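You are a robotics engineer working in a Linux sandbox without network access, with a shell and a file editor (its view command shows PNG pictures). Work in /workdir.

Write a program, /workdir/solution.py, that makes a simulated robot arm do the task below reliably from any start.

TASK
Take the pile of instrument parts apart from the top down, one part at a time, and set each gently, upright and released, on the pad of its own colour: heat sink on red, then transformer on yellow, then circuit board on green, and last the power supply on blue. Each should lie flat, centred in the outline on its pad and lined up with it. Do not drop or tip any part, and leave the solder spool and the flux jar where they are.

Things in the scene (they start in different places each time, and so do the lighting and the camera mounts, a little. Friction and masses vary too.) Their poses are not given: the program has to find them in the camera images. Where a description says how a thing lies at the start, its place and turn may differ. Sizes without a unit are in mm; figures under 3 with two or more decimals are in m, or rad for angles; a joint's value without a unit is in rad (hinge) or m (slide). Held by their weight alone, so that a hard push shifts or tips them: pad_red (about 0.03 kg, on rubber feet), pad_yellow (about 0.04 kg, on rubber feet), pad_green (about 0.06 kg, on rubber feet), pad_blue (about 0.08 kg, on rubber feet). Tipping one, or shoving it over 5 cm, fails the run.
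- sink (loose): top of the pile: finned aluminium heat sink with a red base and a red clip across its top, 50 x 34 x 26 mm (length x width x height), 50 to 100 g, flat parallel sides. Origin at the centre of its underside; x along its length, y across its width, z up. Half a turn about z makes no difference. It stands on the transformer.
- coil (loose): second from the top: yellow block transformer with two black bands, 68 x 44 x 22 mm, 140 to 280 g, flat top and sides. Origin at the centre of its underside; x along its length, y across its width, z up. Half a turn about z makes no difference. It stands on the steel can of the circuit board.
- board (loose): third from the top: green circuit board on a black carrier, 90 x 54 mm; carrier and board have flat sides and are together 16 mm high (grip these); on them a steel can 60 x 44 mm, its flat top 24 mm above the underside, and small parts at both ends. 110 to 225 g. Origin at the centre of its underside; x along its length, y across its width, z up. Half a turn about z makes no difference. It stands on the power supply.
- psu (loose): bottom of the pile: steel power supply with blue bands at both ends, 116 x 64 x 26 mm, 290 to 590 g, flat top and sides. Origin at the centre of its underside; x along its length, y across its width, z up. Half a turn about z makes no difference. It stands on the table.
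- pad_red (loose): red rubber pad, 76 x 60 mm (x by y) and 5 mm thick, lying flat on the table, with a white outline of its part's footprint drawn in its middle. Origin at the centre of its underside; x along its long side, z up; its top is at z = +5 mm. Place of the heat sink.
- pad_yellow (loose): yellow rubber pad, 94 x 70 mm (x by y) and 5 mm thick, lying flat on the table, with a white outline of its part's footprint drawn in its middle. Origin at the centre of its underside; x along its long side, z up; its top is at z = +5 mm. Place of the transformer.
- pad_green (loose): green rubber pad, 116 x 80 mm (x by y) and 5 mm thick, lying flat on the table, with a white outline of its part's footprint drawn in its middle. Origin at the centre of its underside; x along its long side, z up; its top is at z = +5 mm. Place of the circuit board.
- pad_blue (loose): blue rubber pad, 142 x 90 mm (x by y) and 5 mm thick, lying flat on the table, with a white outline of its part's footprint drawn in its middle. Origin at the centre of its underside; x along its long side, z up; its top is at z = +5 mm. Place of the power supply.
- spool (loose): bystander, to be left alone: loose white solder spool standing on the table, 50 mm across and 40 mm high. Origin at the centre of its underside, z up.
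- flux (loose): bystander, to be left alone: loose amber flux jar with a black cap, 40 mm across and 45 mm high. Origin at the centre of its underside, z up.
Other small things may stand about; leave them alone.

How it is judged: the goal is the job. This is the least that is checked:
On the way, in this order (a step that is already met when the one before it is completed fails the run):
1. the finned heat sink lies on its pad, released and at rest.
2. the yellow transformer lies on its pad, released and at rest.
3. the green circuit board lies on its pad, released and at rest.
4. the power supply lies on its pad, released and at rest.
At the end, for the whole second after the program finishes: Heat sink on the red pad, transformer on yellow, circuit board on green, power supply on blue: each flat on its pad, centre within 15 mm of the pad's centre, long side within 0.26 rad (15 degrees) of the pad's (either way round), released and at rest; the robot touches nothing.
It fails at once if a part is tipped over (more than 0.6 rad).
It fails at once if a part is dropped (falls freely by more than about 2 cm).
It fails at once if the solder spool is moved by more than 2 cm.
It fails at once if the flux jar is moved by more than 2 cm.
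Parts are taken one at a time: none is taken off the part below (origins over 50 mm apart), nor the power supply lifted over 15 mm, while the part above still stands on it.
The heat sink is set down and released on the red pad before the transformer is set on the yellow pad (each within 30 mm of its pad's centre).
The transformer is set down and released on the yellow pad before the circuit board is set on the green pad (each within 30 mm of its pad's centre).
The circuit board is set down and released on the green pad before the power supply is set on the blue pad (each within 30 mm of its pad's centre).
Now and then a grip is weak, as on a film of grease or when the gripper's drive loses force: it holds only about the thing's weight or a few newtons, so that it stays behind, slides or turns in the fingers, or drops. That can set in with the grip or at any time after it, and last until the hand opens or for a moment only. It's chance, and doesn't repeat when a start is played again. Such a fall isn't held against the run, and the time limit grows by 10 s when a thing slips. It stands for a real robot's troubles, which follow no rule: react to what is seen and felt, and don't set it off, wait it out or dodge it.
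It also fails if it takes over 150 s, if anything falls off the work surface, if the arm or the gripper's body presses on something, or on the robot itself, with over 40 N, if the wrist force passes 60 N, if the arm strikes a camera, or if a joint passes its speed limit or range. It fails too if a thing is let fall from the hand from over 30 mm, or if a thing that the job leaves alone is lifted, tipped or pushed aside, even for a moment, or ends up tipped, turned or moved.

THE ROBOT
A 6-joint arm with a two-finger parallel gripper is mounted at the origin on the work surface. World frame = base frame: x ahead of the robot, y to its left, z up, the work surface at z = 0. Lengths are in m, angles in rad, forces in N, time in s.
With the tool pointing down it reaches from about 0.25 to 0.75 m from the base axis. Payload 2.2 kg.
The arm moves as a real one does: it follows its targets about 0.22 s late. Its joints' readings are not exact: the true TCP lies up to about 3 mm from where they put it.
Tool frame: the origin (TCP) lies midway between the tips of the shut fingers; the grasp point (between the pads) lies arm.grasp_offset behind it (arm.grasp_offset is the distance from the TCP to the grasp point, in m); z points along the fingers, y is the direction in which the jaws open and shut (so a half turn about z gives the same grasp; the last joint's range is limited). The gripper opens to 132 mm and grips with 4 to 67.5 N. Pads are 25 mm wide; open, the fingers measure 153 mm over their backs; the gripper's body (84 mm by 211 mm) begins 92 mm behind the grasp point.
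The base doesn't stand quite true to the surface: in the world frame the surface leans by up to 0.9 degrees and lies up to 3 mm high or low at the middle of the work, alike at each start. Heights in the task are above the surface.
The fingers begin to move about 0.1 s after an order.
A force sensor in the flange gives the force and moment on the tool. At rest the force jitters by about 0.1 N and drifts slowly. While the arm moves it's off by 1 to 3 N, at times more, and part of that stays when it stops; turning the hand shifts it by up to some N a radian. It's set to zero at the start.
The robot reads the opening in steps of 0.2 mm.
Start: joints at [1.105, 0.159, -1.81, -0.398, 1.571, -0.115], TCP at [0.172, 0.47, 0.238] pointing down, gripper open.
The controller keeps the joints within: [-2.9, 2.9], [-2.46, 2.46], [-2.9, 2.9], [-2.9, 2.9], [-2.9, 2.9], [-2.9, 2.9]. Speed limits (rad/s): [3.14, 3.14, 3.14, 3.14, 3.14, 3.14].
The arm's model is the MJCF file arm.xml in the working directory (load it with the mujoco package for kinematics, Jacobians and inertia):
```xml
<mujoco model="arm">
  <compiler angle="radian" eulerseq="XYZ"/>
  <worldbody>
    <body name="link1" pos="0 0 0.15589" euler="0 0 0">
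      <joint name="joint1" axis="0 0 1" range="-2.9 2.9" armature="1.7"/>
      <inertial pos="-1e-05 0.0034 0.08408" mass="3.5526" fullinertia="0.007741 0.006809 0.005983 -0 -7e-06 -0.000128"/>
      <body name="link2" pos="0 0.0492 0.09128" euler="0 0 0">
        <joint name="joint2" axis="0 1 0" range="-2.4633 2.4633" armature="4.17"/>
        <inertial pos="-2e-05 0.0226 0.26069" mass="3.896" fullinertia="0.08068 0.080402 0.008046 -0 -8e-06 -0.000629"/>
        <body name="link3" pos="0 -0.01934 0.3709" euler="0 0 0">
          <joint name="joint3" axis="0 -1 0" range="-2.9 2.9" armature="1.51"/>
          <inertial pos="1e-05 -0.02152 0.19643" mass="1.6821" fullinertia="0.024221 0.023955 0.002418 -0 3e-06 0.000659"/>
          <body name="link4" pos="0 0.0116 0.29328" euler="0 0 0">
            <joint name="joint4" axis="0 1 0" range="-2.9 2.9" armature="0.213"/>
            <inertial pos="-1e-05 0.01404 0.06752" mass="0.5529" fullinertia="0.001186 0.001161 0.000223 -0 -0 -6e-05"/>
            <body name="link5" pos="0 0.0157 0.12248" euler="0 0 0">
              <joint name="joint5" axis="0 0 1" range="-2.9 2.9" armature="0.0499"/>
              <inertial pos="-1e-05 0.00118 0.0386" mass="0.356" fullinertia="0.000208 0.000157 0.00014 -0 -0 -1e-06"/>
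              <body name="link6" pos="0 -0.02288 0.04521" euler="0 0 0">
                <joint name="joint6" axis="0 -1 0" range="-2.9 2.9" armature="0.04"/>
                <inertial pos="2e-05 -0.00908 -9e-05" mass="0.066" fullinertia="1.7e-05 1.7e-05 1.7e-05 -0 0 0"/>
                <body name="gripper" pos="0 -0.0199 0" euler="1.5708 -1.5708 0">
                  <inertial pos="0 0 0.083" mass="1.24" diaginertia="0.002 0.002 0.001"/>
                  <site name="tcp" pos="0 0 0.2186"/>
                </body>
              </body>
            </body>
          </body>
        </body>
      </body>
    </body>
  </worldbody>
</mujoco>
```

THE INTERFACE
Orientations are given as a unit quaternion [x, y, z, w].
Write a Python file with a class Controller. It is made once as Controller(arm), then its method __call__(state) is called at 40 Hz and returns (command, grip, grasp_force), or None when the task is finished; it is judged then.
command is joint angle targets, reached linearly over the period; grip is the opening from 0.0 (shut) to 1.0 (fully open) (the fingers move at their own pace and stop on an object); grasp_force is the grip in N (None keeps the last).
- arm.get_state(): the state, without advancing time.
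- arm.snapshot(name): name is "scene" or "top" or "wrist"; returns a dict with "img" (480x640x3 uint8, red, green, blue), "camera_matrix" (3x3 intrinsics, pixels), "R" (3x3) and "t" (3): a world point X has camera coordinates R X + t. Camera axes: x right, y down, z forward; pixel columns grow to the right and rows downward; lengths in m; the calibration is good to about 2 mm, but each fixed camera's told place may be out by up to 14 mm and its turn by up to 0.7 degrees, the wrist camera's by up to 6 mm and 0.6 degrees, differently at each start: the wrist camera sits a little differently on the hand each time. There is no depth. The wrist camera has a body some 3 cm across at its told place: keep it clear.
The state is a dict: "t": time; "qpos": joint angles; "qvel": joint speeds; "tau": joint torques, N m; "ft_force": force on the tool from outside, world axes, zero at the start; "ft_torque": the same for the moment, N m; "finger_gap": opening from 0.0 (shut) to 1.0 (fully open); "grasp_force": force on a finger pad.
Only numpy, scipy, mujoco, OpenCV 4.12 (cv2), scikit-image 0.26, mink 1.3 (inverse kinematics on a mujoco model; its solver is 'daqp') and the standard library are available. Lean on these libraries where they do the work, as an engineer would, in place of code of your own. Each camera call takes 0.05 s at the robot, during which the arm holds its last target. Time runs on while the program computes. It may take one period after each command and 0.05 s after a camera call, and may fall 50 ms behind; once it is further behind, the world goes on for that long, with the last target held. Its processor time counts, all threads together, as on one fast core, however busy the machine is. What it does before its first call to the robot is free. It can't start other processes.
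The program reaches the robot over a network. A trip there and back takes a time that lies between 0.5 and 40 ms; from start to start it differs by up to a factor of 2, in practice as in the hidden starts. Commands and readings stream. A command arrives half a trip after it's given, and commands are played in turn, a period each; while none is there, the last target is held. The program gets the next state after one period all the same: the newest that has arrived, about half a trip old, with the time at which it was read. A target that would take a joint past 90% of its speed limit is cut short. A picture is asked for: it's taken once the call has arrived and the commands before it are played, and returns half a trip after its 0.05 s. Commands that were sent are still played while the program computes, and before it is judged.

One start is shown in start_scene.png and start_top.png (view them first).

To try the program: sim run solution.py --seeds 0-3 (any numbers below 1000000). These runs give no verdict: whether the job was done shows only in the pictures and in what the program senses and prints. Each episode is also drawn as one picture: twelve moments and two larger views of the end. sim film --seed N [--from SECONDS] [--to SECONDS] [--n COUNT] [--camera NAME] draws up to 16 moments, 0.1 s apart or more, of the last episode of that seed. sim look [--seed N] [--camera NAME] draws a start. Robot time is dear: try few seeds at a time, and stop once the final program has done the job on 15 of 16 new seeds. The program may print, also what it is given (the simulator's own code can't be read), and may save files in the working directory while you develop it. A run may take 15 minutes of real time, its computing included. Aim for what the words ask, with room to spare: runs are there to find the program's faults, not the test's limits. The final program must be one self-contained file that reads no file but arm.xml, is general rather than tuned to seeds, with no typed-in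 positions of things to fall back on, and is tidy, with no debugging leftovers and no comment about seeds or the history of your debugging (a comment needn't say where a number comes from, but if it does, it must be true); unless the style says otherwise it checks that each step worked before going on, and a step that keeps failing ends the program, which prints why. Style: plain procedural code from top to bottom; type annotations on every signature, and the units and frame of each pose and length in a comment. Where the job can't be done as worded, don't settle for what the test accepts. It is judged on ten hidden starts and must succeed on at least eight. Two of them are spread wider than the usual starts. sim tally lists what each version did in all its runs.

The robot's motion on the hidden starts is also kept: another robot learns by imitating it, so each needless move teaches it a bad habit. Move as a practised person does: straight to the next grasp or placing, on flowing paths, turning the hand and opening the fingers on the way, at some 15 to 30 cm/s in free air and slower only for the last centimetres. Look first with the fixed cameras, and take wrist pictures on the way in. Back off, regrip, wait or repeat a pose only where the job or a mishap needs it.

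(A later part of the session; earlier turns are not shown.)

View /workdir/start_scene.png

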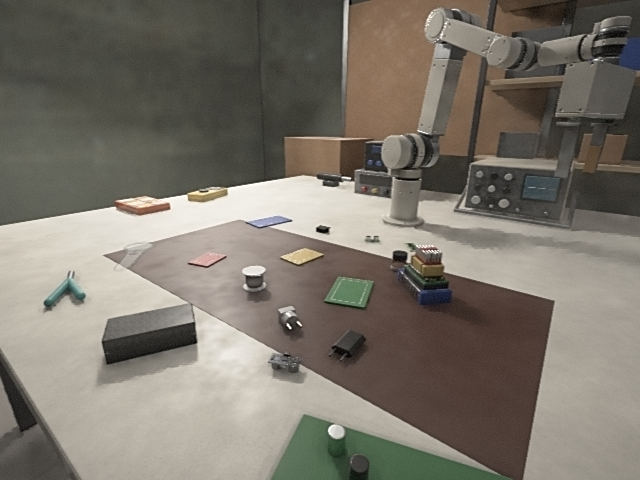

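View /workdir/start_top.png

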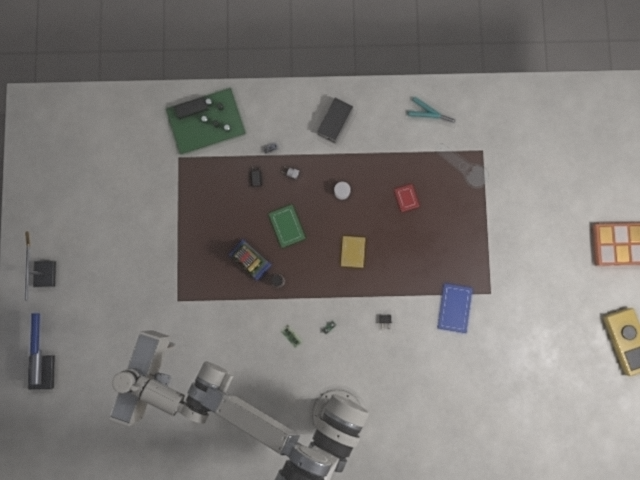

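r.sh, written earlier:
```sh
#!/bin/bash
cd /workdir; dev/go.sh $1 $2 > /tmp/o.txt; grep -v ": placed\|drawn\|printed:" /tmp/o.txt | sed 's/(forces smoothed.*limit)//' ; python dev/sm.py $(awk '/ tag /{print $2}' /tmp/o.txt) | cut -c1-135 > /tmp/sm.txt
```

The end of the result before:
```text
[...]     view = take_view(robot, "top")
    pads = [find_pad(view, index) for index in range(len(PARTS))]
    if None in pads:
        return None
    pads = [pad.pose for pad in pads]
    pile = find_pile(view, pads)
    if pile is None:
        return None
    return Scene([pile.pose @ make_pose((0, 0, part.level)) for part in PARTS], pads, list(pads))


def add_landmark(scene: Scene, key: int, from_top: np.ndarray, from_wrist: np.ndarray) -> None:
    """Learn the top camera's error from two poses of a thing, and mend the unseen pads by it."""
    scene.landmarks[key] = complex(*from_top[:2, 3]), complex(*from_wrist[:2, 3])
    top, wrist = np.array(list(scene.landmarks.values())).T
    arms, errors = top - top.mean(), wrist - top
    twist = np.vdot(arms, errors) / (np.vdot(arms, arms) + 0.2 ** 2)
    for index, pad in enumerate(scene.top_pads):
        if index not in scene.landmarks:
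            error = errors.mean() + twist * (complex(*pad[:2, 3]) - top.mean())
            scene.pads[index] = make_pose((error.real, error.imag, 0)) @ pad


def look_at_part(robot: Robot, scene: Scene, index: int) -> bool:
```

```bash
cd /workdir && cat > dev/inj_edge.py <<'E'

# drop each part once, when the hand has moved a random distance sideways from the pile
import random as _r
_S=dict(p0=None,done=set(),dist=0,t=None)
_rng=_r.SystemRandom()
def inject(R,r):
    if R.least_gap<0: _S['p0']=None; _S['t']=None; return r
    part=min(PARTS,key=lambda p:min(abs(p.size[1]-p.slack-R.least_gap),abs(p.size[0]-p.slack-R.least_gap)))
    if part.name in _S['done']: return r
    p=hand_pose(R)[:2,3]
    if _S['p0'] is None: _S['p0']=p; _S['dist']=_rng.uniform(0.002,0.03)
    if _S['t'] is None and np.linalg.norm(p-_S['p0'])>_S['dist']: _S['t']=R.clock
    if _S['t'] is not None:
        if R.clock-_S['t']>0.2: _S['done'].add(part.name); print('injected drop',part.name,round(R.state['t'],2),round(_S['dist'],3))
        return r[0],(R.least_gap+part.slack+0.003)/FULL_OPENING,r[2]
    return r
E
dev/r.sh 2-3 dev/inj_edge.py; cat /tmp/o.txt | grep -i drawn
```

```text
seed 2: ran (45.14 s, 0.44 s of it while the program computed)
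  peaks : {'wrist_N': 6.27, 'joint_speed': 0.37}
    injected drop heat sink 4.29 0.006
    4.5 s, heat sink: it slipped out of the fingers
    injected drop transformer 15.13 0.024
    15.3 s, transformer: it slipped out of the fingers
    injected drop circuit board 27.5 0.029
    27.8 s, circuit board: it slipped out of the fingers
    injected drop power supply 36.73 0.018
    36.9 s, power supply: it slipped out of the fingers
    tag 87c277
seed 3: ran (9.05 s, 0.99 s of it while the program computed)
  peaks : {'wrist_N': 2.88, 'joint_speed': 0.44}
    injected drop heat sink 4.33 0.008
    4.5 s, heat sink: it slipped out of the fingers
    stopped: the heat sink is not to be seen upright
    tag 327e2e
2 run
seed 2 drawn, picture: /workdir/pics/film_25_2.png
seed 3 drawn, picture: /workdir/pics/film_25_3.png
```

View /workdir/pics/film_25_3.png

```bash
cd /workdir && cat /tmp/sm.txt; cat dev/an.py; python dev/an.py 327e2e
```

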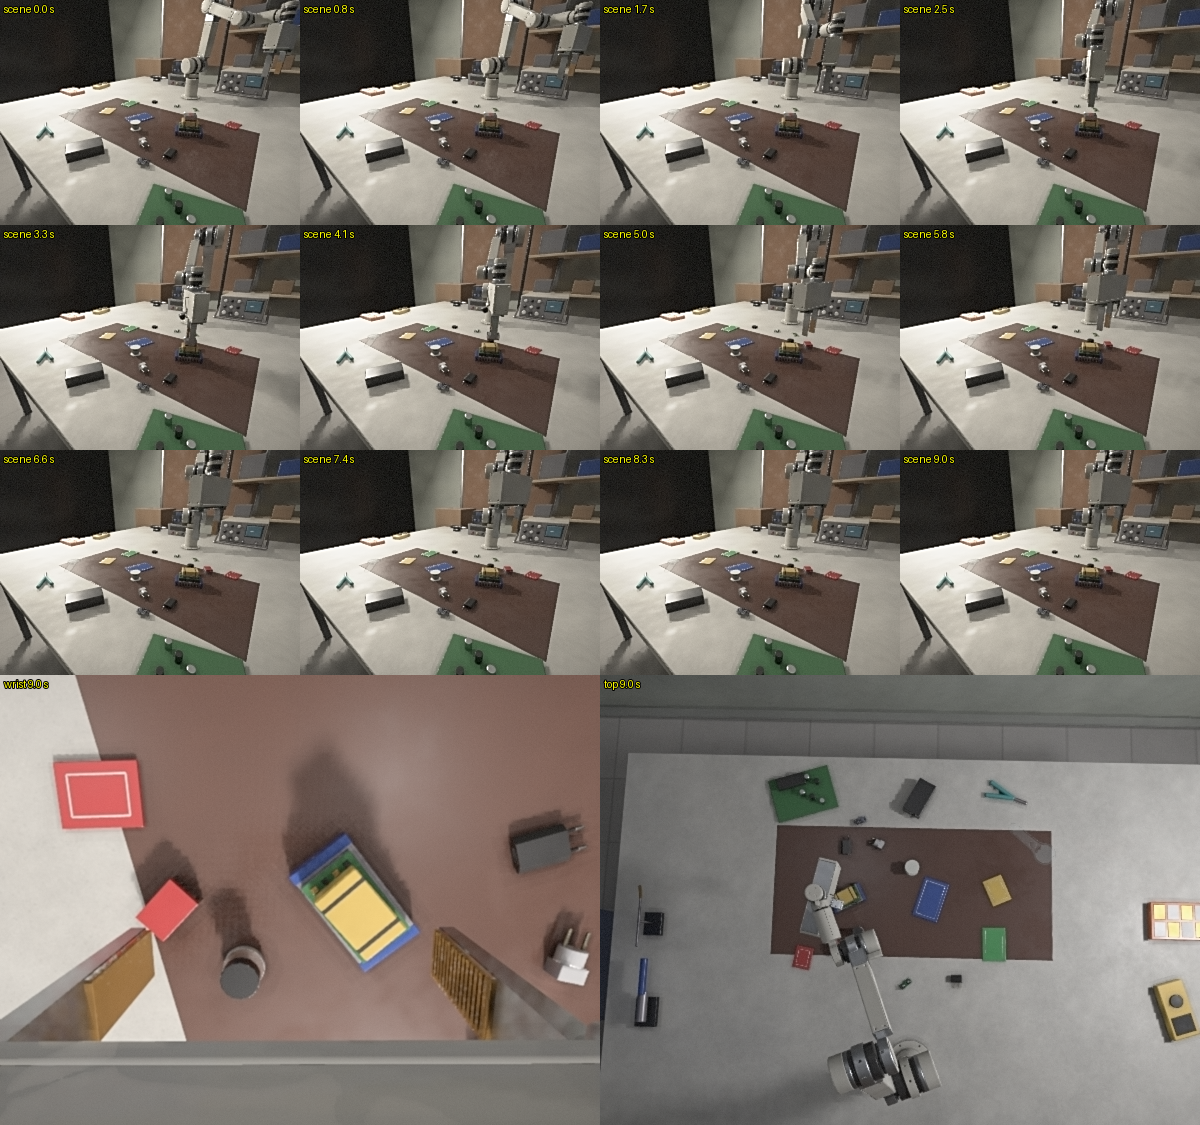

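```text
== 87c277
  2.7 p2  pile   sup 0.54 at [543.5 408.1   0.  -63. ] rel [  0.6 -12.1   0.   -1.8   0.   -0. ] dbt [0.2 0.3 0.1] cpu 32
  2.7 p2  sink   sup 0.93 at [544.9 408.8  72.5 -58.4] rel [-0.1  1.6  0.4  4.6  0.   0. ] dbt [0.3 0.1 1. ] cpu 20
  5.5 p3  sink   sup 0.83 at [548.2 392.2  72.  -41.4] rel [ 13.4  48.2   0.  -41.4   0.   -0. ] dbt [1.  0.7 2.6] cpu 60
  5.5 p3  sink   sup 0.75 at [548.2 389.7  47.4 -62.6] rel [ 13.5  45.7  -0.6 -62.6   0.   -0. ] dbt [1.3 0.5 3.7] cpu 52
  5.5 p3  sink   sup 0.70 at [544.7 396.8  23.9 -62.8] rel [  9.9  52.8  -0.1 -62.8   0.    0. ] dbt [1.4 0.5 4. ] cpu 56
  5.5 p3  sink   sup 0.75 at [541.  404.   -0.  -62.7] rel [  6.3  59.9  -0.  -62.7   0.    0. ] dbt [1.4 0.5 4. ] cpu 64
  5.5 p3  sink   sup 0.67 at [548.8 390.9  82.6 -33.9] rel [ 1.3 -0.6 10.6  7.5  5.2 11.8] dbt [4.3 4.9 5.2] cpu 120
  5.5 p3  sink   sup 0.66 at [548.7 390.5  40.9 -63.2] rel [-0.4  0.8 -6.5 -0.6 -2.9  1.3] dbt [ 5.7  3.6 12.1] cpu 92
  5.5 p3  sink   sup 0.70 at [545.2 397.1  22.8 -63.1] rel [-0.1  0.6 -1.2 -0.3 -0.6  1.3] dbt [ 5.8  3.8 16.9] cpu 84
  5.5 p3  sink   sup 0.75 at [541.6 404.2  -0.6 -63. ] rel [ 0.   0.6 -0.6 -0.2 -0.3  1.2] dbt [ 5.8  3.7 17.1] cpu 84
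  6.2 p4  sink   sup 0.92 at [547.9 392.9  72.2 -41. ] rel [-0.7  0.4  0.2  0.4  0.  -0. ] dbt [0.4 0.1 1.1] cpu 16
  9.4 p5  sink   sup 0.80 at [473.8  -6.7  88.4 -16.7] rel [-0.4  0.1 -0.  -0.   0.  -0. ] dbt [0.1 0.1 0.1] cpu 12
  9.4 p5  sink   sup 0.80 at [473.8  -6.7  88.5 -16.7] rel [-0.4  0.1  0.  -0.   0.  -0. ] dbt [0.4 0.1 1. ] cpu 12
  9.4 p5  padr   sup 1.00 at [466.6 -12.8  -0.1 -17.2] rel [-3.1  0.9 -0.1 -0.6  0.   0. ] dbt [0.2 0.2 0.6] cpu 12
 10.5     stay [467.6 -12.8  12.1 -17.2  -0.1   0. ] felt 4.4 peak 7.9
 10.7 p6  sink   sup 0.84 at [467.8 -12.9   5.9 -17.4] rel [ 0.7 -0.1  0.4 -0.3  0.  -0. ] dbt [0.4 0.1 0.8] cpu 12
 10.7 p6  padr   sup 1.00 at [466.9 -12.2  -0.1 -17.1] rel [ 0.1  0.7 -0.   0.1 -0.  -0. ] dbt [0.2 0.3 0.6] cpu 12
 13.3 p7  coil   sup 0.99 at [543.7 406.8  49.9 -62.1] rel [ 1.2 -0.4 -0.1  1.  -0.   0. ] dbt [0.3 0.2 0.8] cpu 16
 16.4 p8  coil   sup 0.34 at [522.5 285.3  58.7 -55.3] rel [ -8.1   7.1   8.7 -55.3   0.   -0. ] dbt [0.8 0.3 2.2] cpu 120
 16.4 p8  coil   sup 0.96 at [515.6 299.3   2.7 -55.5] rel [-14.9  21.1 -23.3 -55.5  -0.    0. ] dbt [0.5 0.2 1.3] cpu 124
 16.4 p8  coil   sup 1.00 at [515.  300.1  -0.3 -55.5] rel [-15.6  21.9  -2.3 -55.5  -0.    0. ] dbt [0.5 0.2 1.2] cpu 100
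 17.0 p9  coil   sup 1.00 at [514.4 300.   -0.8 -55.6] rel [-0.3 -0.5 -0.5 -0.1 -0.  -0. ] dbt [0.3 0.2 0.9] cpu 16
 21.0 p10 coil   sup 0.72 at [ 477.1 -273.8   63.9    6.1] rel [-0.5 -0.6  0.  -0.   0.   0. ] dbt [0.1 0.2 0.1] cpu 8
 21.0 p10 coil   sup 0.73 at [ 477.3 -273.8   64.3    6.1] rel [-0.3 -0.7  0.3 -0.   0.   0. ] dbt [0.3 0.3 0.6] cpu 8
 21.0 p10 coil   sup 0.71 at [ 470.3 -273.7   55.     6.2] rel [-7.2  0.2 -9.   0.   8.7  0. ] dbt [0.4 0.3 0.9] cpu 12
 21.0 p10 pady   sup 0.92 at [ 478.4 -284.5    0.3    5.9] rel [ 1.3  1.1  0.3 -0.7 -0.  -0. ] dbt [0.2 0.2 0.6] cpu 16
 21.9     stay [ 479.4 -283.7   10.4    6.    -0.    -0. ] felt 2.8 peak 5.6
 22.1 p11 coil   sup 0.62 at [ 479.8 -285.     5.9    5.7] rel [ 0.8 -0.7  1.2 -0.3  0.   0. ] dbt [0.3 0.3 0.8] cpu 16
 22.1 p11 pady   sup 1.00 at [ 478.6 -283.9    0.7    6. ] rel [0.3 0.5 0.4 0.1 0.  0. ] dbt [0.1 0.2 0.5] cpu 12
 25.6 p12 board  sup 0.98 at [543.6 406.2  26.2 -57.7] rel [ 1.7 -0.8  0.2  5.4  0.  -0. ] dbt [0.2 0.1 0.6] cpu 20
 28.9 p13 board  sup 0.58 at [588.5 277.1  23.6 -41.9] rel [ 12.4  19.6  -2.4 -41.9  -0.    0. ] dbt [0.8 0.2 1.8] cpu 103
 28.9 p13 board  sup 1.00 at [580.  282.4  -0.5 -42. ] rel [  3.9  24.9  -2.5 -42.    0.   -0. ] dbt [0.3 0.1 1. ] cpu 104
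 29.4 p14 board  sup 1.00 at [579.6 282.5  -1.2 -41.9] rel [-0.4 -0.3 -0.6  0.1  0.  -0. ] dbt [0.2 0.1 0.7] cpu 12
 31.8 p15 board  sup 0.90 at [600.5 143.   60.9 -19.2] rel [-0.4  0.1  0.  -0.   0.   0. ] dbt [0.1 0.1 0.1] cpu 12
 31.8 p15 padg   sup 0.89 at [598.8 131.8  -0.2 -19.1] rel [-1.5 -1.1 -0.2 -0.6  0.   0. ] dbt [0.1 0.2 0.6] cpu 20
 32.7     stay [599.6 131.6   8.8 -19.   -0.    0. ] felt 3.8 peak 5.3
 32.9 p16 board  sup 0.69 at [599.6 131.8   4.8 -19.3] rel [ 0.5  0.1  0.6 -0.2  0.   0. ] dbt [0.2 0.1 0.5] cpu 12
 32.9 p16 padg   sup 1.00 at [598.9 132.4  -0.6 -19. ] rel [-0.1  0.5 -0.3  0.1  0.  -0. ] dbt [0.1 0.2 0.4] cpu 12
 34.7 p17 psu    sup 0.86 at [541.6 407.5   0.4 -62.7] rel [-0.4 -2.   0.4  0.4  0.  -0. ] dbt [0.3 0.1 0.5] cpu 23
 38.1 p18 psu    sup 0.99 at [530.5 314.1  -0.3 -58.3] rel [-33.4  28.3  -0.3 -58.3   0.   -0. ] dbt [0.3 0.1 0.7] cpu 135
 38.6 p19 psu    sup 0.87 at [529.9 313.9  -0.1 -58.4] rel [-0.1 -0.7  0.3 -0.1  0.   0. ] dbt [0.2 0.1 0.5] cpu 20
 42.0 p20 psu    sup 0.62 at [625.2 -80.1  56.8 -23.7] rel [-0.2 -0.  -0.   0.   0.   0. ] dbt [0.1 0.1 0.1] cpu 12
 42.0 p20 psu    sup 0.60 at [625.2 -80.   56.6 -23.7] rel [-0.2 -0.  -0.2  0.  -0.   0. ] dbt [0.2 0.1 0.7] cpu 12
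 42.0 p20 psu    sup 0.58 at [625.2 -80.   56.6 -23.7] rel [-0.2 -0.  -0.2  0.  -0.1  0. ] dbt [0.7 0.1 0.8] cpu 16
 42.0 p20 padb   sup 0.87 at [628.4 -90.1  -0.1 -23.8] rel [-0.2 -0.2 -0.1 -0.4  0.   0. ] dbt [0.1 0.2 0.5] cpu 20
 42.9     stay [629.3 -90.4  11.9 -23.8  -0.1   0. ] felt 3.0 peak 5.0
 43.0 p21 psu    sup 0.86 at [629.1 -90.2   5.  -23.8] rel [ 0.2  0.1 -0.3 -0.  -0.   0. ] dbt [0.1 0.1 0.6] cpu 16
 43.0 p21 padb   sup 1.00 at [628.6 -89.3   0.3 -23.9] rel [-0.   0.8  0.4 -0.1 -0.   0. ] dbt [0.1 0.2 0.4] cpu 16
== 327e2e
  2.5 p2  pile   sup 0.64 at [555.  224.6   0.  -64.4] rel [-7.9  5.9  0.  -1.2 -0.  -0. ] dbt [0.2 0.2 0.1] cpu 24
  2.5 p2  sink   sup 0.92 at [553.4 227.   72.3 -56.1] rel [-2.9 -0.4  0.3  8.2 -0.  -0. ] dbt [0.3 0.1 1.1] cpu 16
  5.4 p3  sink   sup 0.34 at [550.6 241.9  67.8 -61.9] rel [ 44.7 -18.2  -4.2 -61.9   0.   -0. ] dbt [0.9 0.3 2.1] cpu 48
  5.4 p3  sink   sup 0.40 at [540.4 245.4  47.5  29.8] rel [ 34.5 -14.8  -0.5  29.8   0.    0. ] dbt [0.3 1.1 3.7] cpu 44
  5.4 p3  sink   sup 0.46 at [547.2 233.6  23.4  29.1] rel [ 41.3 -26.6  -0.6  29.1  -0.   -0. ] dbt [0.3 0.9 2.7] cpu 44
  5.4 p3  sink   sup 0.35 at [543.3 214.5   0.1 -64.4] rel [ 37.4 -45.6   0.1 -64.4   0.    0. ] dbt [2.  2.3 4. ] cpu 52
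  5.4 p3  sink   sup 0.35 at [548.8 241.1  67.6 -62.7] rel [-0.1 -2.  -0.1 -0.8  0.8 -4.5] dbt [5.2 2.2 8.2] cpu 612
  5.4 p3  sink   sup 0.38 at [544.3 243.4  28.1  28. ] rel [  2.4  -3.7 -19.4  -1.8  -5.   16.8] dbt [1.7 4.8 3.6] cpu 52
  5.4 p3  sink   sup 0.49 at [548.2 234.3  25.9  29.7] rel [  1.2   0.1   2.5   0.6  -2.8 -15.6] dbt [3.9 4.7 5.1] cpu 68
  5.4 p3  sink   sup 0.38 at [542.1 214.    0.8 -61.9] rel [-0.  -1.3  0.7  2.5 -1.4 -5.2] dbt [ 5.7  5.  17.3] cpu 68
  6.7 p4  sink   sup 0.04 at [505.  246.4  71.9  38.9] rel [ -0.9 -13.8  -0.1  38.9   0.    0. ] dbt [1.1 3.3 4. ] cpu 518
  6.7 p4  sink   sup 0.22 at [589.5 193.4  47.9 -64.2] rel [ 83.6 -66.8  -0.1 -64.2  -0.   -0. ] dbt [1.7 0.8 4. ] cpu 216
  6.7 p4  sink   sup 0.15 at [396.6 372.6  23.7  -2.3] rel [-109.3  112.4   -0.3   -2.3   -0.     0. ] dbt [1.6 0.8 3.9] cpu 284
  6.7 p4  sink   sup 0.19 at [387.1 362.7   0.  -10.9] rel [-118.9  102.5    0.   -10.9   -0.     0. ] dbt [1.6 0.7 4. ] cpu 216
  6.7 p4  sink   sup 0.15 at [505.2 248.5  64.4  31.2] rel [  1.5   1.6  -7.6  -7.7  13.6 -11.5] dbt [ 5.6  5.5 13.6] cpu 60
  6.7 p4  sink   sup 0.31 at [589.3 194.4  39.3 -63.9] rel [-1.   0.3 -8.6  0.4  9.6 -0.3] dbt [5.5 4.  7.1] cpu 56
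  6.7 p4  sink   sup 0.31 at [400.4 372.3   2.6  -3.2] rel [  3.8  -0.2 -21.1  -0.8 -31.   -9.2] dbt [5.5 1.7 5.6] cpu 48
  6.7 p4  sink   sup 0.26 at [390.1 352.5 -26.4 -20.1] rel [  4.9  -9.4 -26.5  -9.2 -44.5   9.3] dbt [5.7 1.2 2.4] cpu 40
import sys,pickle; sys.path.insert(0,'.')
from solution import *
np.set_printoptions(precision=1,suppress=True,linewidth=200)
d=pickle.load(open(f'dev/data/run_{sys.argv[1]}.pkl','rb'))
E=dict(zip('sink coil board psu padr pady padg padb pile'.split(),[p.edges for p in PARTS]+PAD_EDGES+[PILE_EDGES]))
ims={}
U=np.array([1000,1000,1000,57.3,57.3,57.3])
for f in d['fits']:
    p=d['pics'][f['pic']]
    if p['name']!='wrist': continue
    rel=place_of(np.linalg.inv(f['guess'])@f['pose'])
    print(f"{f['t']:5.1f} p{f['pic']:<2d} {f['name']:6s} sup {f['support']:.2f} at",place_of(f['pose'])*U,'vs guess',rel*U,'doubt',f['doubt'][:3]*1000,f"cpu {f['cpu']*1000:.0f}")
    if f['pic'] not in ims:
        im=p['img'][...,::-1].copy(); m=np.unpackbits(f['mask']).reshape(480,640); cv2.drawContours(im,cv2.findContours(m,cv2.RETR_LIST,cv2.CHAIN_APPROX_NONE)[0],-1,(0,0,0),1); cv2.putText(im,f"p{f['pic']} {p['tag']}",(5,20),0,.6,(0,255,255),2); ims[f['pic']]=im
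    if f['name'] in E:
      S=f['camera']@f['pose']
      for u in project(p['camera_matrix'],S,outline_points(E[f['name']],S)).round().astype(int): cv2.circle(ims[f['pic']],tuple(u),1,(255,0,255) if f['name']!='pile' else (255,255,0),-1)
for e in d['ev']: print(e[0],round(e[1],2),place_of(e[2])*U,round(e[3],1))
a=int(sys.argv[2]) if len(sys.argv)>2 else 0
ims=[i[:420] for i in ims.values()][a:a+15]
while len(ims)%3: ims.append(ims[0]*0)
cv2.imwrite('/tmp/m.png',np.vstack([np.hstack(ims[i:i+3]) for i in range(0,len(ims),3)]))
  2.5 p2  pile   sup 0.64 at [555.  224.6   0.  -64.4  -0.   -0. ] vs guess [-7.9  5.9  0.  -1.2 -0.  -0. ] doubt [0.2 0.2 0.1] cpu 24
  2.5 p2  sink   sup 0.92 at [553.4 227.   72.3 -56.1  -0.   -0. ] vs guess [-2.9 -0.4  0.3  8.2 -0.  -0. ] doubt [0.3 0.1 1.1] cpu 16
  5.4 p3  sink   sup 0.34 at [550.6 241.9  67.8 -61.9   0.   -0. ] vs guess [ 44.7 -18.2  -4.2 -61.9   0.   -0. ] doubt [0.9 0.3 2.1] cpu 48
  5.4 p3  sink   sup 0.40 at [540.4 245.4  47.5  29.8   0.    0. ] vs guess [ 34.5 -14.8  -0.5  29.8   0.    0. ] doubt [0.3 1.1 3.7] cpu 44
  5.4 p3  sink   sup 0.46 at [547.2 233.6  23.4  29.1  -0.   -0. ] vs guess [ 41.3 -26.6  -0.6  29.1  -0.   -0. ] doubt [0.3 0.9 2.7] cpu 44
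  5.4 p3  sink   sup 0.35 at [543.3 214.5   0.1 -64.4   0.    0. ] vs guess [ 37.4 -45.6   0.1 -64.4   0.    0. ] doubt [2.  2.3 4. ] cpu 52
  5.4 p3  sink   sup 0.35 at [548.8 241.1  67.6 -62.7   0.8  -4.5] vs guess [-0.1 -2.  -0.1 -0.8  0.8 -4.5] doubt [5.2 2.2 8.2] cpu 612
  5.4 p3  sink   sup 0.38 at [544.3 243.4  28.1  28.   -5.   16.8] vs guess [  2.4  -3.7 -19.4  -1.8  -5.   16.8] doubt [1.7 4.8 3.6] cpu 52
  5.4 p3  sink   sup 0.49 at [548.2 234.3  25.9  29.7  -2.8 -15.6] vs guess [  1.2   0.1   2.5   0.6  -2.8 -15.6] doubt [3.9 4.7 5.1] cpu 68
  5.4 p3  sink   sup 0.38 at [542.1 214.    0.8 -61.9  -1.4  -5.2] vs guess [-0.  -1.3  0.7  2.5 -1.4 -5.2] doubt [ 5.7  5.  17.3] cpu 68
  6.7 p4  sink   sup 0.04 at [505.  246.4  71.9  38.9   0.    0. ] vs guess [ -0.9 -13.8  -0.1  38.9   0.    0. ] doubt [1.1 3.3 4. ] cpu 518
  6.7 p4  sink   sup 0.22 at [589.5 193.4  47.9 -64.2  -0.   -0. ] vs guess [ 83.6 -66.8  -0.1 -64.2  -0.   -0. ] doubt [1.7 0.8 4. ] cpu 216
  6.7 p4  sink   sup 0.15 at [396.6 372.6  23.7  -2.3  -0.    0. ] vs guess [-109.3  112.4   -0.3   -2.3   -0.     0. ] doubt [1.6 0.8 3.9] cpu 284
  6.7 p4  sink   sup 0.19 at [387.1 362.7   0.  -10.9  -0.    0. ] vs guess [-118.9  102.5    0.   -10.9   -0.     0. ] doubt [1.6 0.7 4. ] cpu 216
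  6.7 p4  sink   sup 0.15 at [505.2 248.5  64.4  31.2  13.6 -11.5] vs guess [  1.5   1.6  -7.6  -7.7  13.6 -11.5] doubt [ 5.6  5.5 13.6] cpu 60
  6.7 p4  sink   sup 0.31 at [589.3 194.4  39.3 -63.9   9.6  -0.3] vs guess [-1.   0.3 -8.6  0.4  9.6 -0.3] doubt [5.5 4.  7.1] cpu 56
  6.7 p4  sink   sup 0.31 at [400.4 372.3   2.6  -3.2 -31.   -9.2] vs guess [  3.8  -0.2 -21.1  -0.8 -31.   -9.2] doubt [5.5 1.7 5.6] cpu 48
  6.7 p4  sink   sup 0.26 at [390.1 352.5 -26.4 -20.1 -44.5   9.3] vs guess [  4.9  -9.4 -26.5  -9.2 -44.5   9.3] doubt [5.7 1.2 2.4] cpu 40
```

```bash
cd /workdir && cat > dev/pl.py <<'E'
import sys,pickle,numpy as np,cv2
d=pickle.load(open(f'dev/data/run_{sys.argv[1]}.pkl','rb'))
t=np.array([l['t'] for l in d['log']]); h=np.array([l['hand'] for l in d['log']]); g=np.array([l['finger_gap'] for l in d['log']])*.132; f=np.array([l['ft_force'][2] for l in d['log']])
k=np.r_[True,np.diff(t)>1e-4]; t,h,g,f=t[k],h[k],g[k],f[k]
h[:,3]=np.unwrap(h[:,3]); v=np.gradient(h,t,axis=0)
W=1600; im=np.full((900,W,3),255,np.uint8)
def pl(y,y0,sc,c): cv2.polylines(im,[np.c_[t/t[-1]*(W-10),y0-y*sc].astype(np.int32)],False,c,1,cv2.LINE_AA)
for s in range(int(t[-1])+1): x=int(s/t[-1]*(W-10)); cv2.line(im,(x,0),(x,600),(230,230,230)); cv2.putText(im,str(s),(x,612),0,.4,(0,0,0))
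for y in (0,.1,.2,.3): cv2.line(im,(0,int(280-y*800)),(W,int(280-y*800)),(200,200,200))
pl(np.linalg.norm(v[:,:3],axis=1),280,800,(0,0,0)); pl(np.abs(v[:,2]),280,800,(0,0,255)); pl(np.abs(v[:,3]),280,80,(0,160,0))
pl(h[:,2],590,1200,(0,0,255)); pl(g,590,1200,(255,0,0)); pl(f,400,5,(0,160,160))
s=np.r_[0,np.cumsum(np.linalg.norm(np.diff(h[:,:2],axis=0),axis=1))]
cv2.polylines(im,[np.c_[s/s[-1]*(W-10),890-h[:,2]*(W-10)/s[-1]*2].astype(np.int32)],False,(0,0,0),1,cv2.LINE_AA)
cv2.imwrite('/tmp/p.png',im)
E
python dev/pl.py 8c787e
```

View /tmp/p.png

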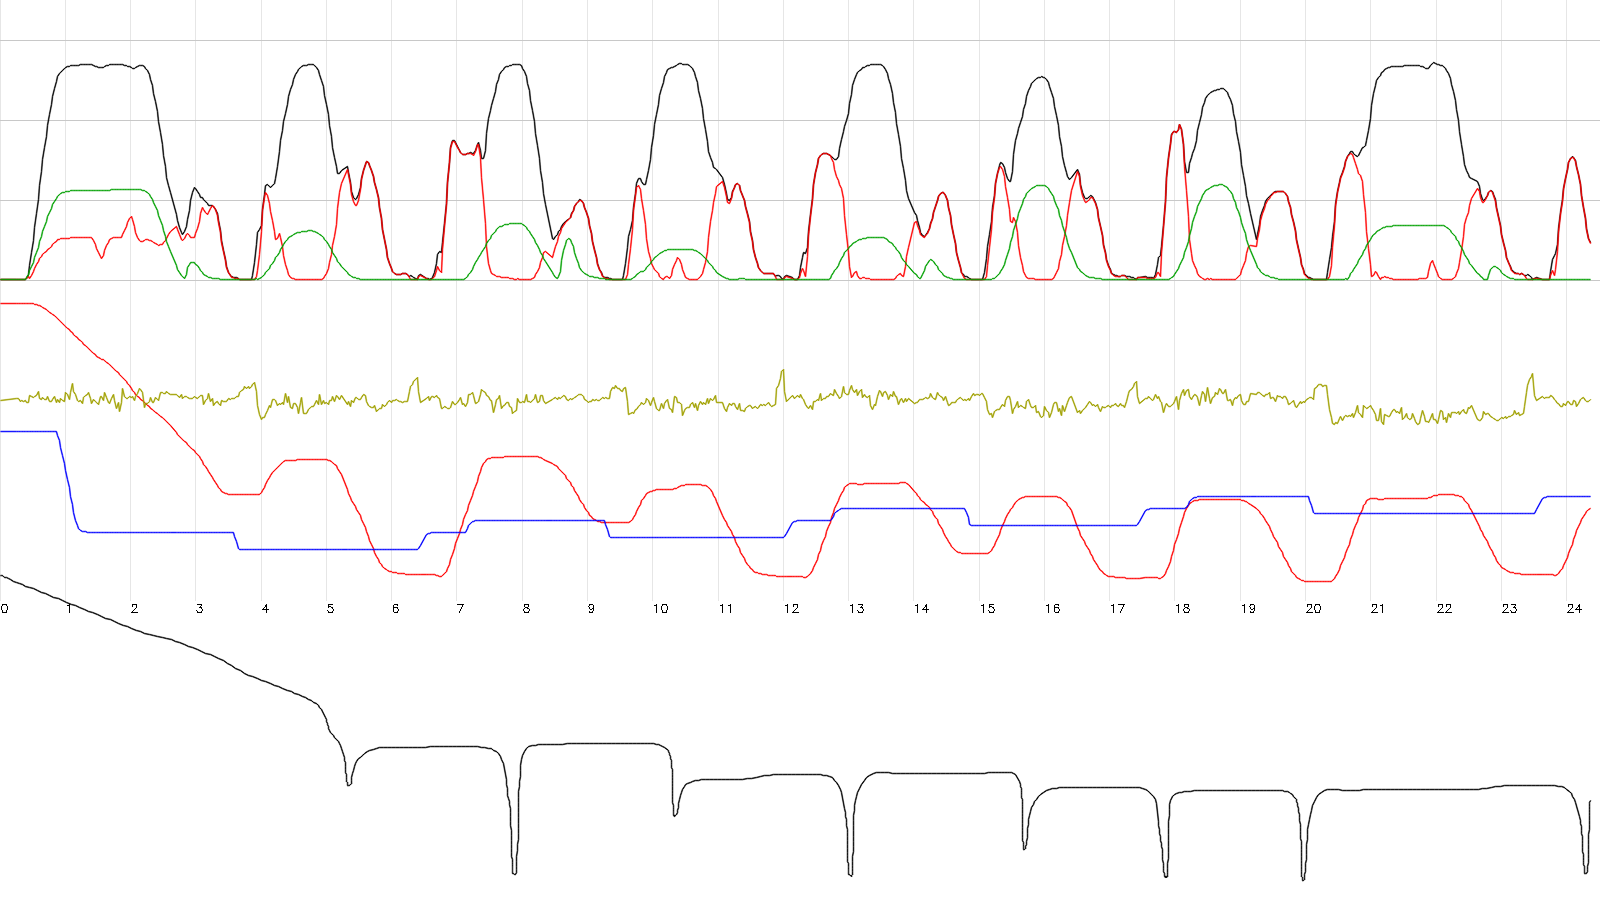

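```bash
cd /workdir && cat > dev/inj_ends.py <<'E'

# force the end-wise grasp and the survey fallback
_reach, _take, _survey = reach_for, take_hold, survey
_n=[0]
def reach_for(robot,scene,index,by_ends): return _reach(robot,scene,index,True)
def take_hold(robot,scene,index,by_ends): return _take(robot,scene,index,True)
def survey(robot):
    _n[0]+=1; s=_survey(robot)
    return None if _n[0]==1 else s
E
dev/r.sh 4 dev/inj_ends.py; cat /tmp/sm.txt; grep drawn /tmp/o.txt
```

```text
seed 4: ran (32.82 s, 0.36 s of it while the program computed)
  peaks : {'wrist_N': 7.43, 'joint_speed': 0.46}
    something is hidden from the top camera: drawing the arm in
    tag df5db2
1 run
== df5db2
  3.8 p3  pile   sup 0.61 at [455.5 387.8   0.   83.3] rel [-4.5 -7.2  0.   1.7 -0.   0. ] dbt [0.1 0.3 0.1] cpu 24
  3.8 p3  sink   sup 0.97 at [455.6 386.7  72.5  80.7] rel [-1.1 -0.2  0.5 -2.6 -0.  -0. ] dbt [0.1 0.2 1. ] cpu 8
  8.0 p4  sink   sup 0.88 at [ 437.7 -288.5   87.2    5.9] rel [-0.2 -0.5 -0.   0.  -0.  -0. ] dbt [0.1 0.1 0.1] cpu 8
  8.0 p4  padr   sup 0.64 at [ 442.  -299.8   -0.3    5.4] rel [ 3.1 -5.1 -0.3  0.2  0.   0. ] dbt [0.2 0.2 0.6] cpu 8
  9.1     stay [ 442.2 -300.1   12.5  -84.7   -0.     0. ] felt 4.1 peak 6.2
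  9.2 p5  sink   sup 0.88 at [ 442.4 -300.5    5.6    5.6] rel [ 0.3 -0.2 -0.3  0.3 -0.   0. ] dbt [0.1 0.3 0.8] cpu 16
  9.2 p5  padr   sup 1.00 at [ 441.9 -299.8   -0.5    5.6] rel [-0.  -0.1 -0.2  0.1  0.   0. ] dbt [0.2 0.2 0.6] cpu 8
 12.8 p6  coil   sup 0.97 at [454.1 388.   50.4  83.2] rel [ 0.   1.4  0.4 -0.   0.   0. ] dbt [0.1 0.3 0.8] cpu 12
 16.1 p7  coil   sup 0.73 at [605.7 -13.6  63.9 171.7] rel [-0.1 -3.7 -0.   0.  -0.   0. ] dbt [0.1 0.3 0.1] cpu 12
 16.1 p7  coil   sup 0.73 at [605.7 -13.6  63.5 171.7] rel [-0.1 -3.7 -0.4  0.  -0.   0. ] dbt [0.1 0.3 0.7] cpu 12
 16.1 p7  coil   sup 0.78 at [605.1 -17.7  63.6 171.7] rel [-0.1  0.4 -0.3  0.  -0.   1.2] dbt [0.1 0.7 0.7] cpu 8
 16.1 p7  pady   sup 1.00 at [607.8 -27.1   0.1  -6.9] rel [ 0.2 -0.9  0.1  0.4  0.   0. ] dbt [0.3 0.2 0.6] cpu 12
 17.0     stay [607.7 -30.6  11.4  83.2   0.   -0.1] felt 4.3 peak 6.5
 17.1 p8  coil   sup 0.71 at [608.1 -31.1   5.5 173.3] rel [-0.3  3.9 -0.3  0.1 -0.   0. ] dbt [0.1 0.4 0.6] cpu 8
 17.1 p8  pady   sup 0.99 at [608.2 -26.9   0.1  -6.7] rel [ 0.4  0.3 -0.   0.1 -0.  -0. ] dbt [0.2 0.1 0.5] cpu 12
 19.7 p9  board  sup 1.00 at [455.1 390.5  27.1  83.1] rel [ 2.6  0.7  1.1 -0.2 -0.   0. ] dbt [0.2 0.2 0.6] cpu 12
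 22.6 p10 board  sup 0.87 at [611.3 169.9  58.    0.2] rel [-0.2 -0.5  0.  -0.   0.   0. ] dbt [0.1 0.1 0.1] cpu 8
 22.6 p10 board  sup 0.87 at [611.3 169.8  58.1   0.2] rel [-0.2 -0.6  0.1 -0.   0.   0. ] dbt [0.1 0.2 0.5] cpu 12
 22.6 p10 padg   sup 0.68 at [616.6 163.1   0.1  -1.4] rel [ 0.  -0.5  0.1  0.4 -0.  -0. ] dbt [0.2 0.1 0.5] cpu 12
 23.5     stay [617.2 163.4  11.1 -91.4   0.    0.1] felt 2.6 peak 6.0
 23.7 p11 board  sup 0.80 at [617.2 163.4   5.9  -1.3] rel [ 0.1  0.2 -0.5  0.1  0.   0. ] dbt [0.1 0.2 0.5] cpu 15
 23.7 p11 padg   sup 0.91 at [616.5 163.    0.4  -1.4] rel [-0.1 -0.1  0.3 -0.   0.   0. ] dbt [0.2 0.1 0.4] cpu 12
 25.7 p12 psu    sup 1.00 at [454.3 388.    0.2  83.1] rel [ 0.1  1.2  0.2 -0.1 -0.   0. ] dbt [0.1 0.2 0.5] cpu 16
 29.7 p13 psu    sup 0.84 at [ 559.1 -173.2   58.3  161.8] rel [-0.1 -0.1 -0.   0.  -0.  -0. ] dbt [0.1 0.1 0.1] cpu 8
 29.7 p13 psu    sup 0.87 at [ 558.9 -173.3   57.3  161.8] rel [ 0.   0.1 -1.1  0.  -0.  -0. ] dbt [0.1 0.1 0.4] cpu 8
 29.7 p13 padb   sup 1.00 at [ 562.2 -186.3    0.1  -16.9] rel [-0.1 -0.4  0.1  0.5 -0.   0. ] dbt [0.3 0.1 0.6] cpu 12
 30.5     stay [ 562.7 -186.5   12.4   73.1    0.    -0.1] felt 4.0 peak 6.1
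 30.7 p14 psu    sup 0.81 at [ 563.1 -186.6    4.7  163.5] rel [-0.3  0.  -1.2  0.4  0.  -0. ] dbt [0.1 0.1 0.4] cpu 16
 30.7 p14 padb   sup 0.83 at [ 562.7 -186.1    0.4  -16.9] rel [ 0.4  0.3  0.2 -0.   0.  -0. ] dbt [0.1 0.1 0.3] cpu 12
seed 4 drawn, picture: /workdir/pics/film_26_4.png
```

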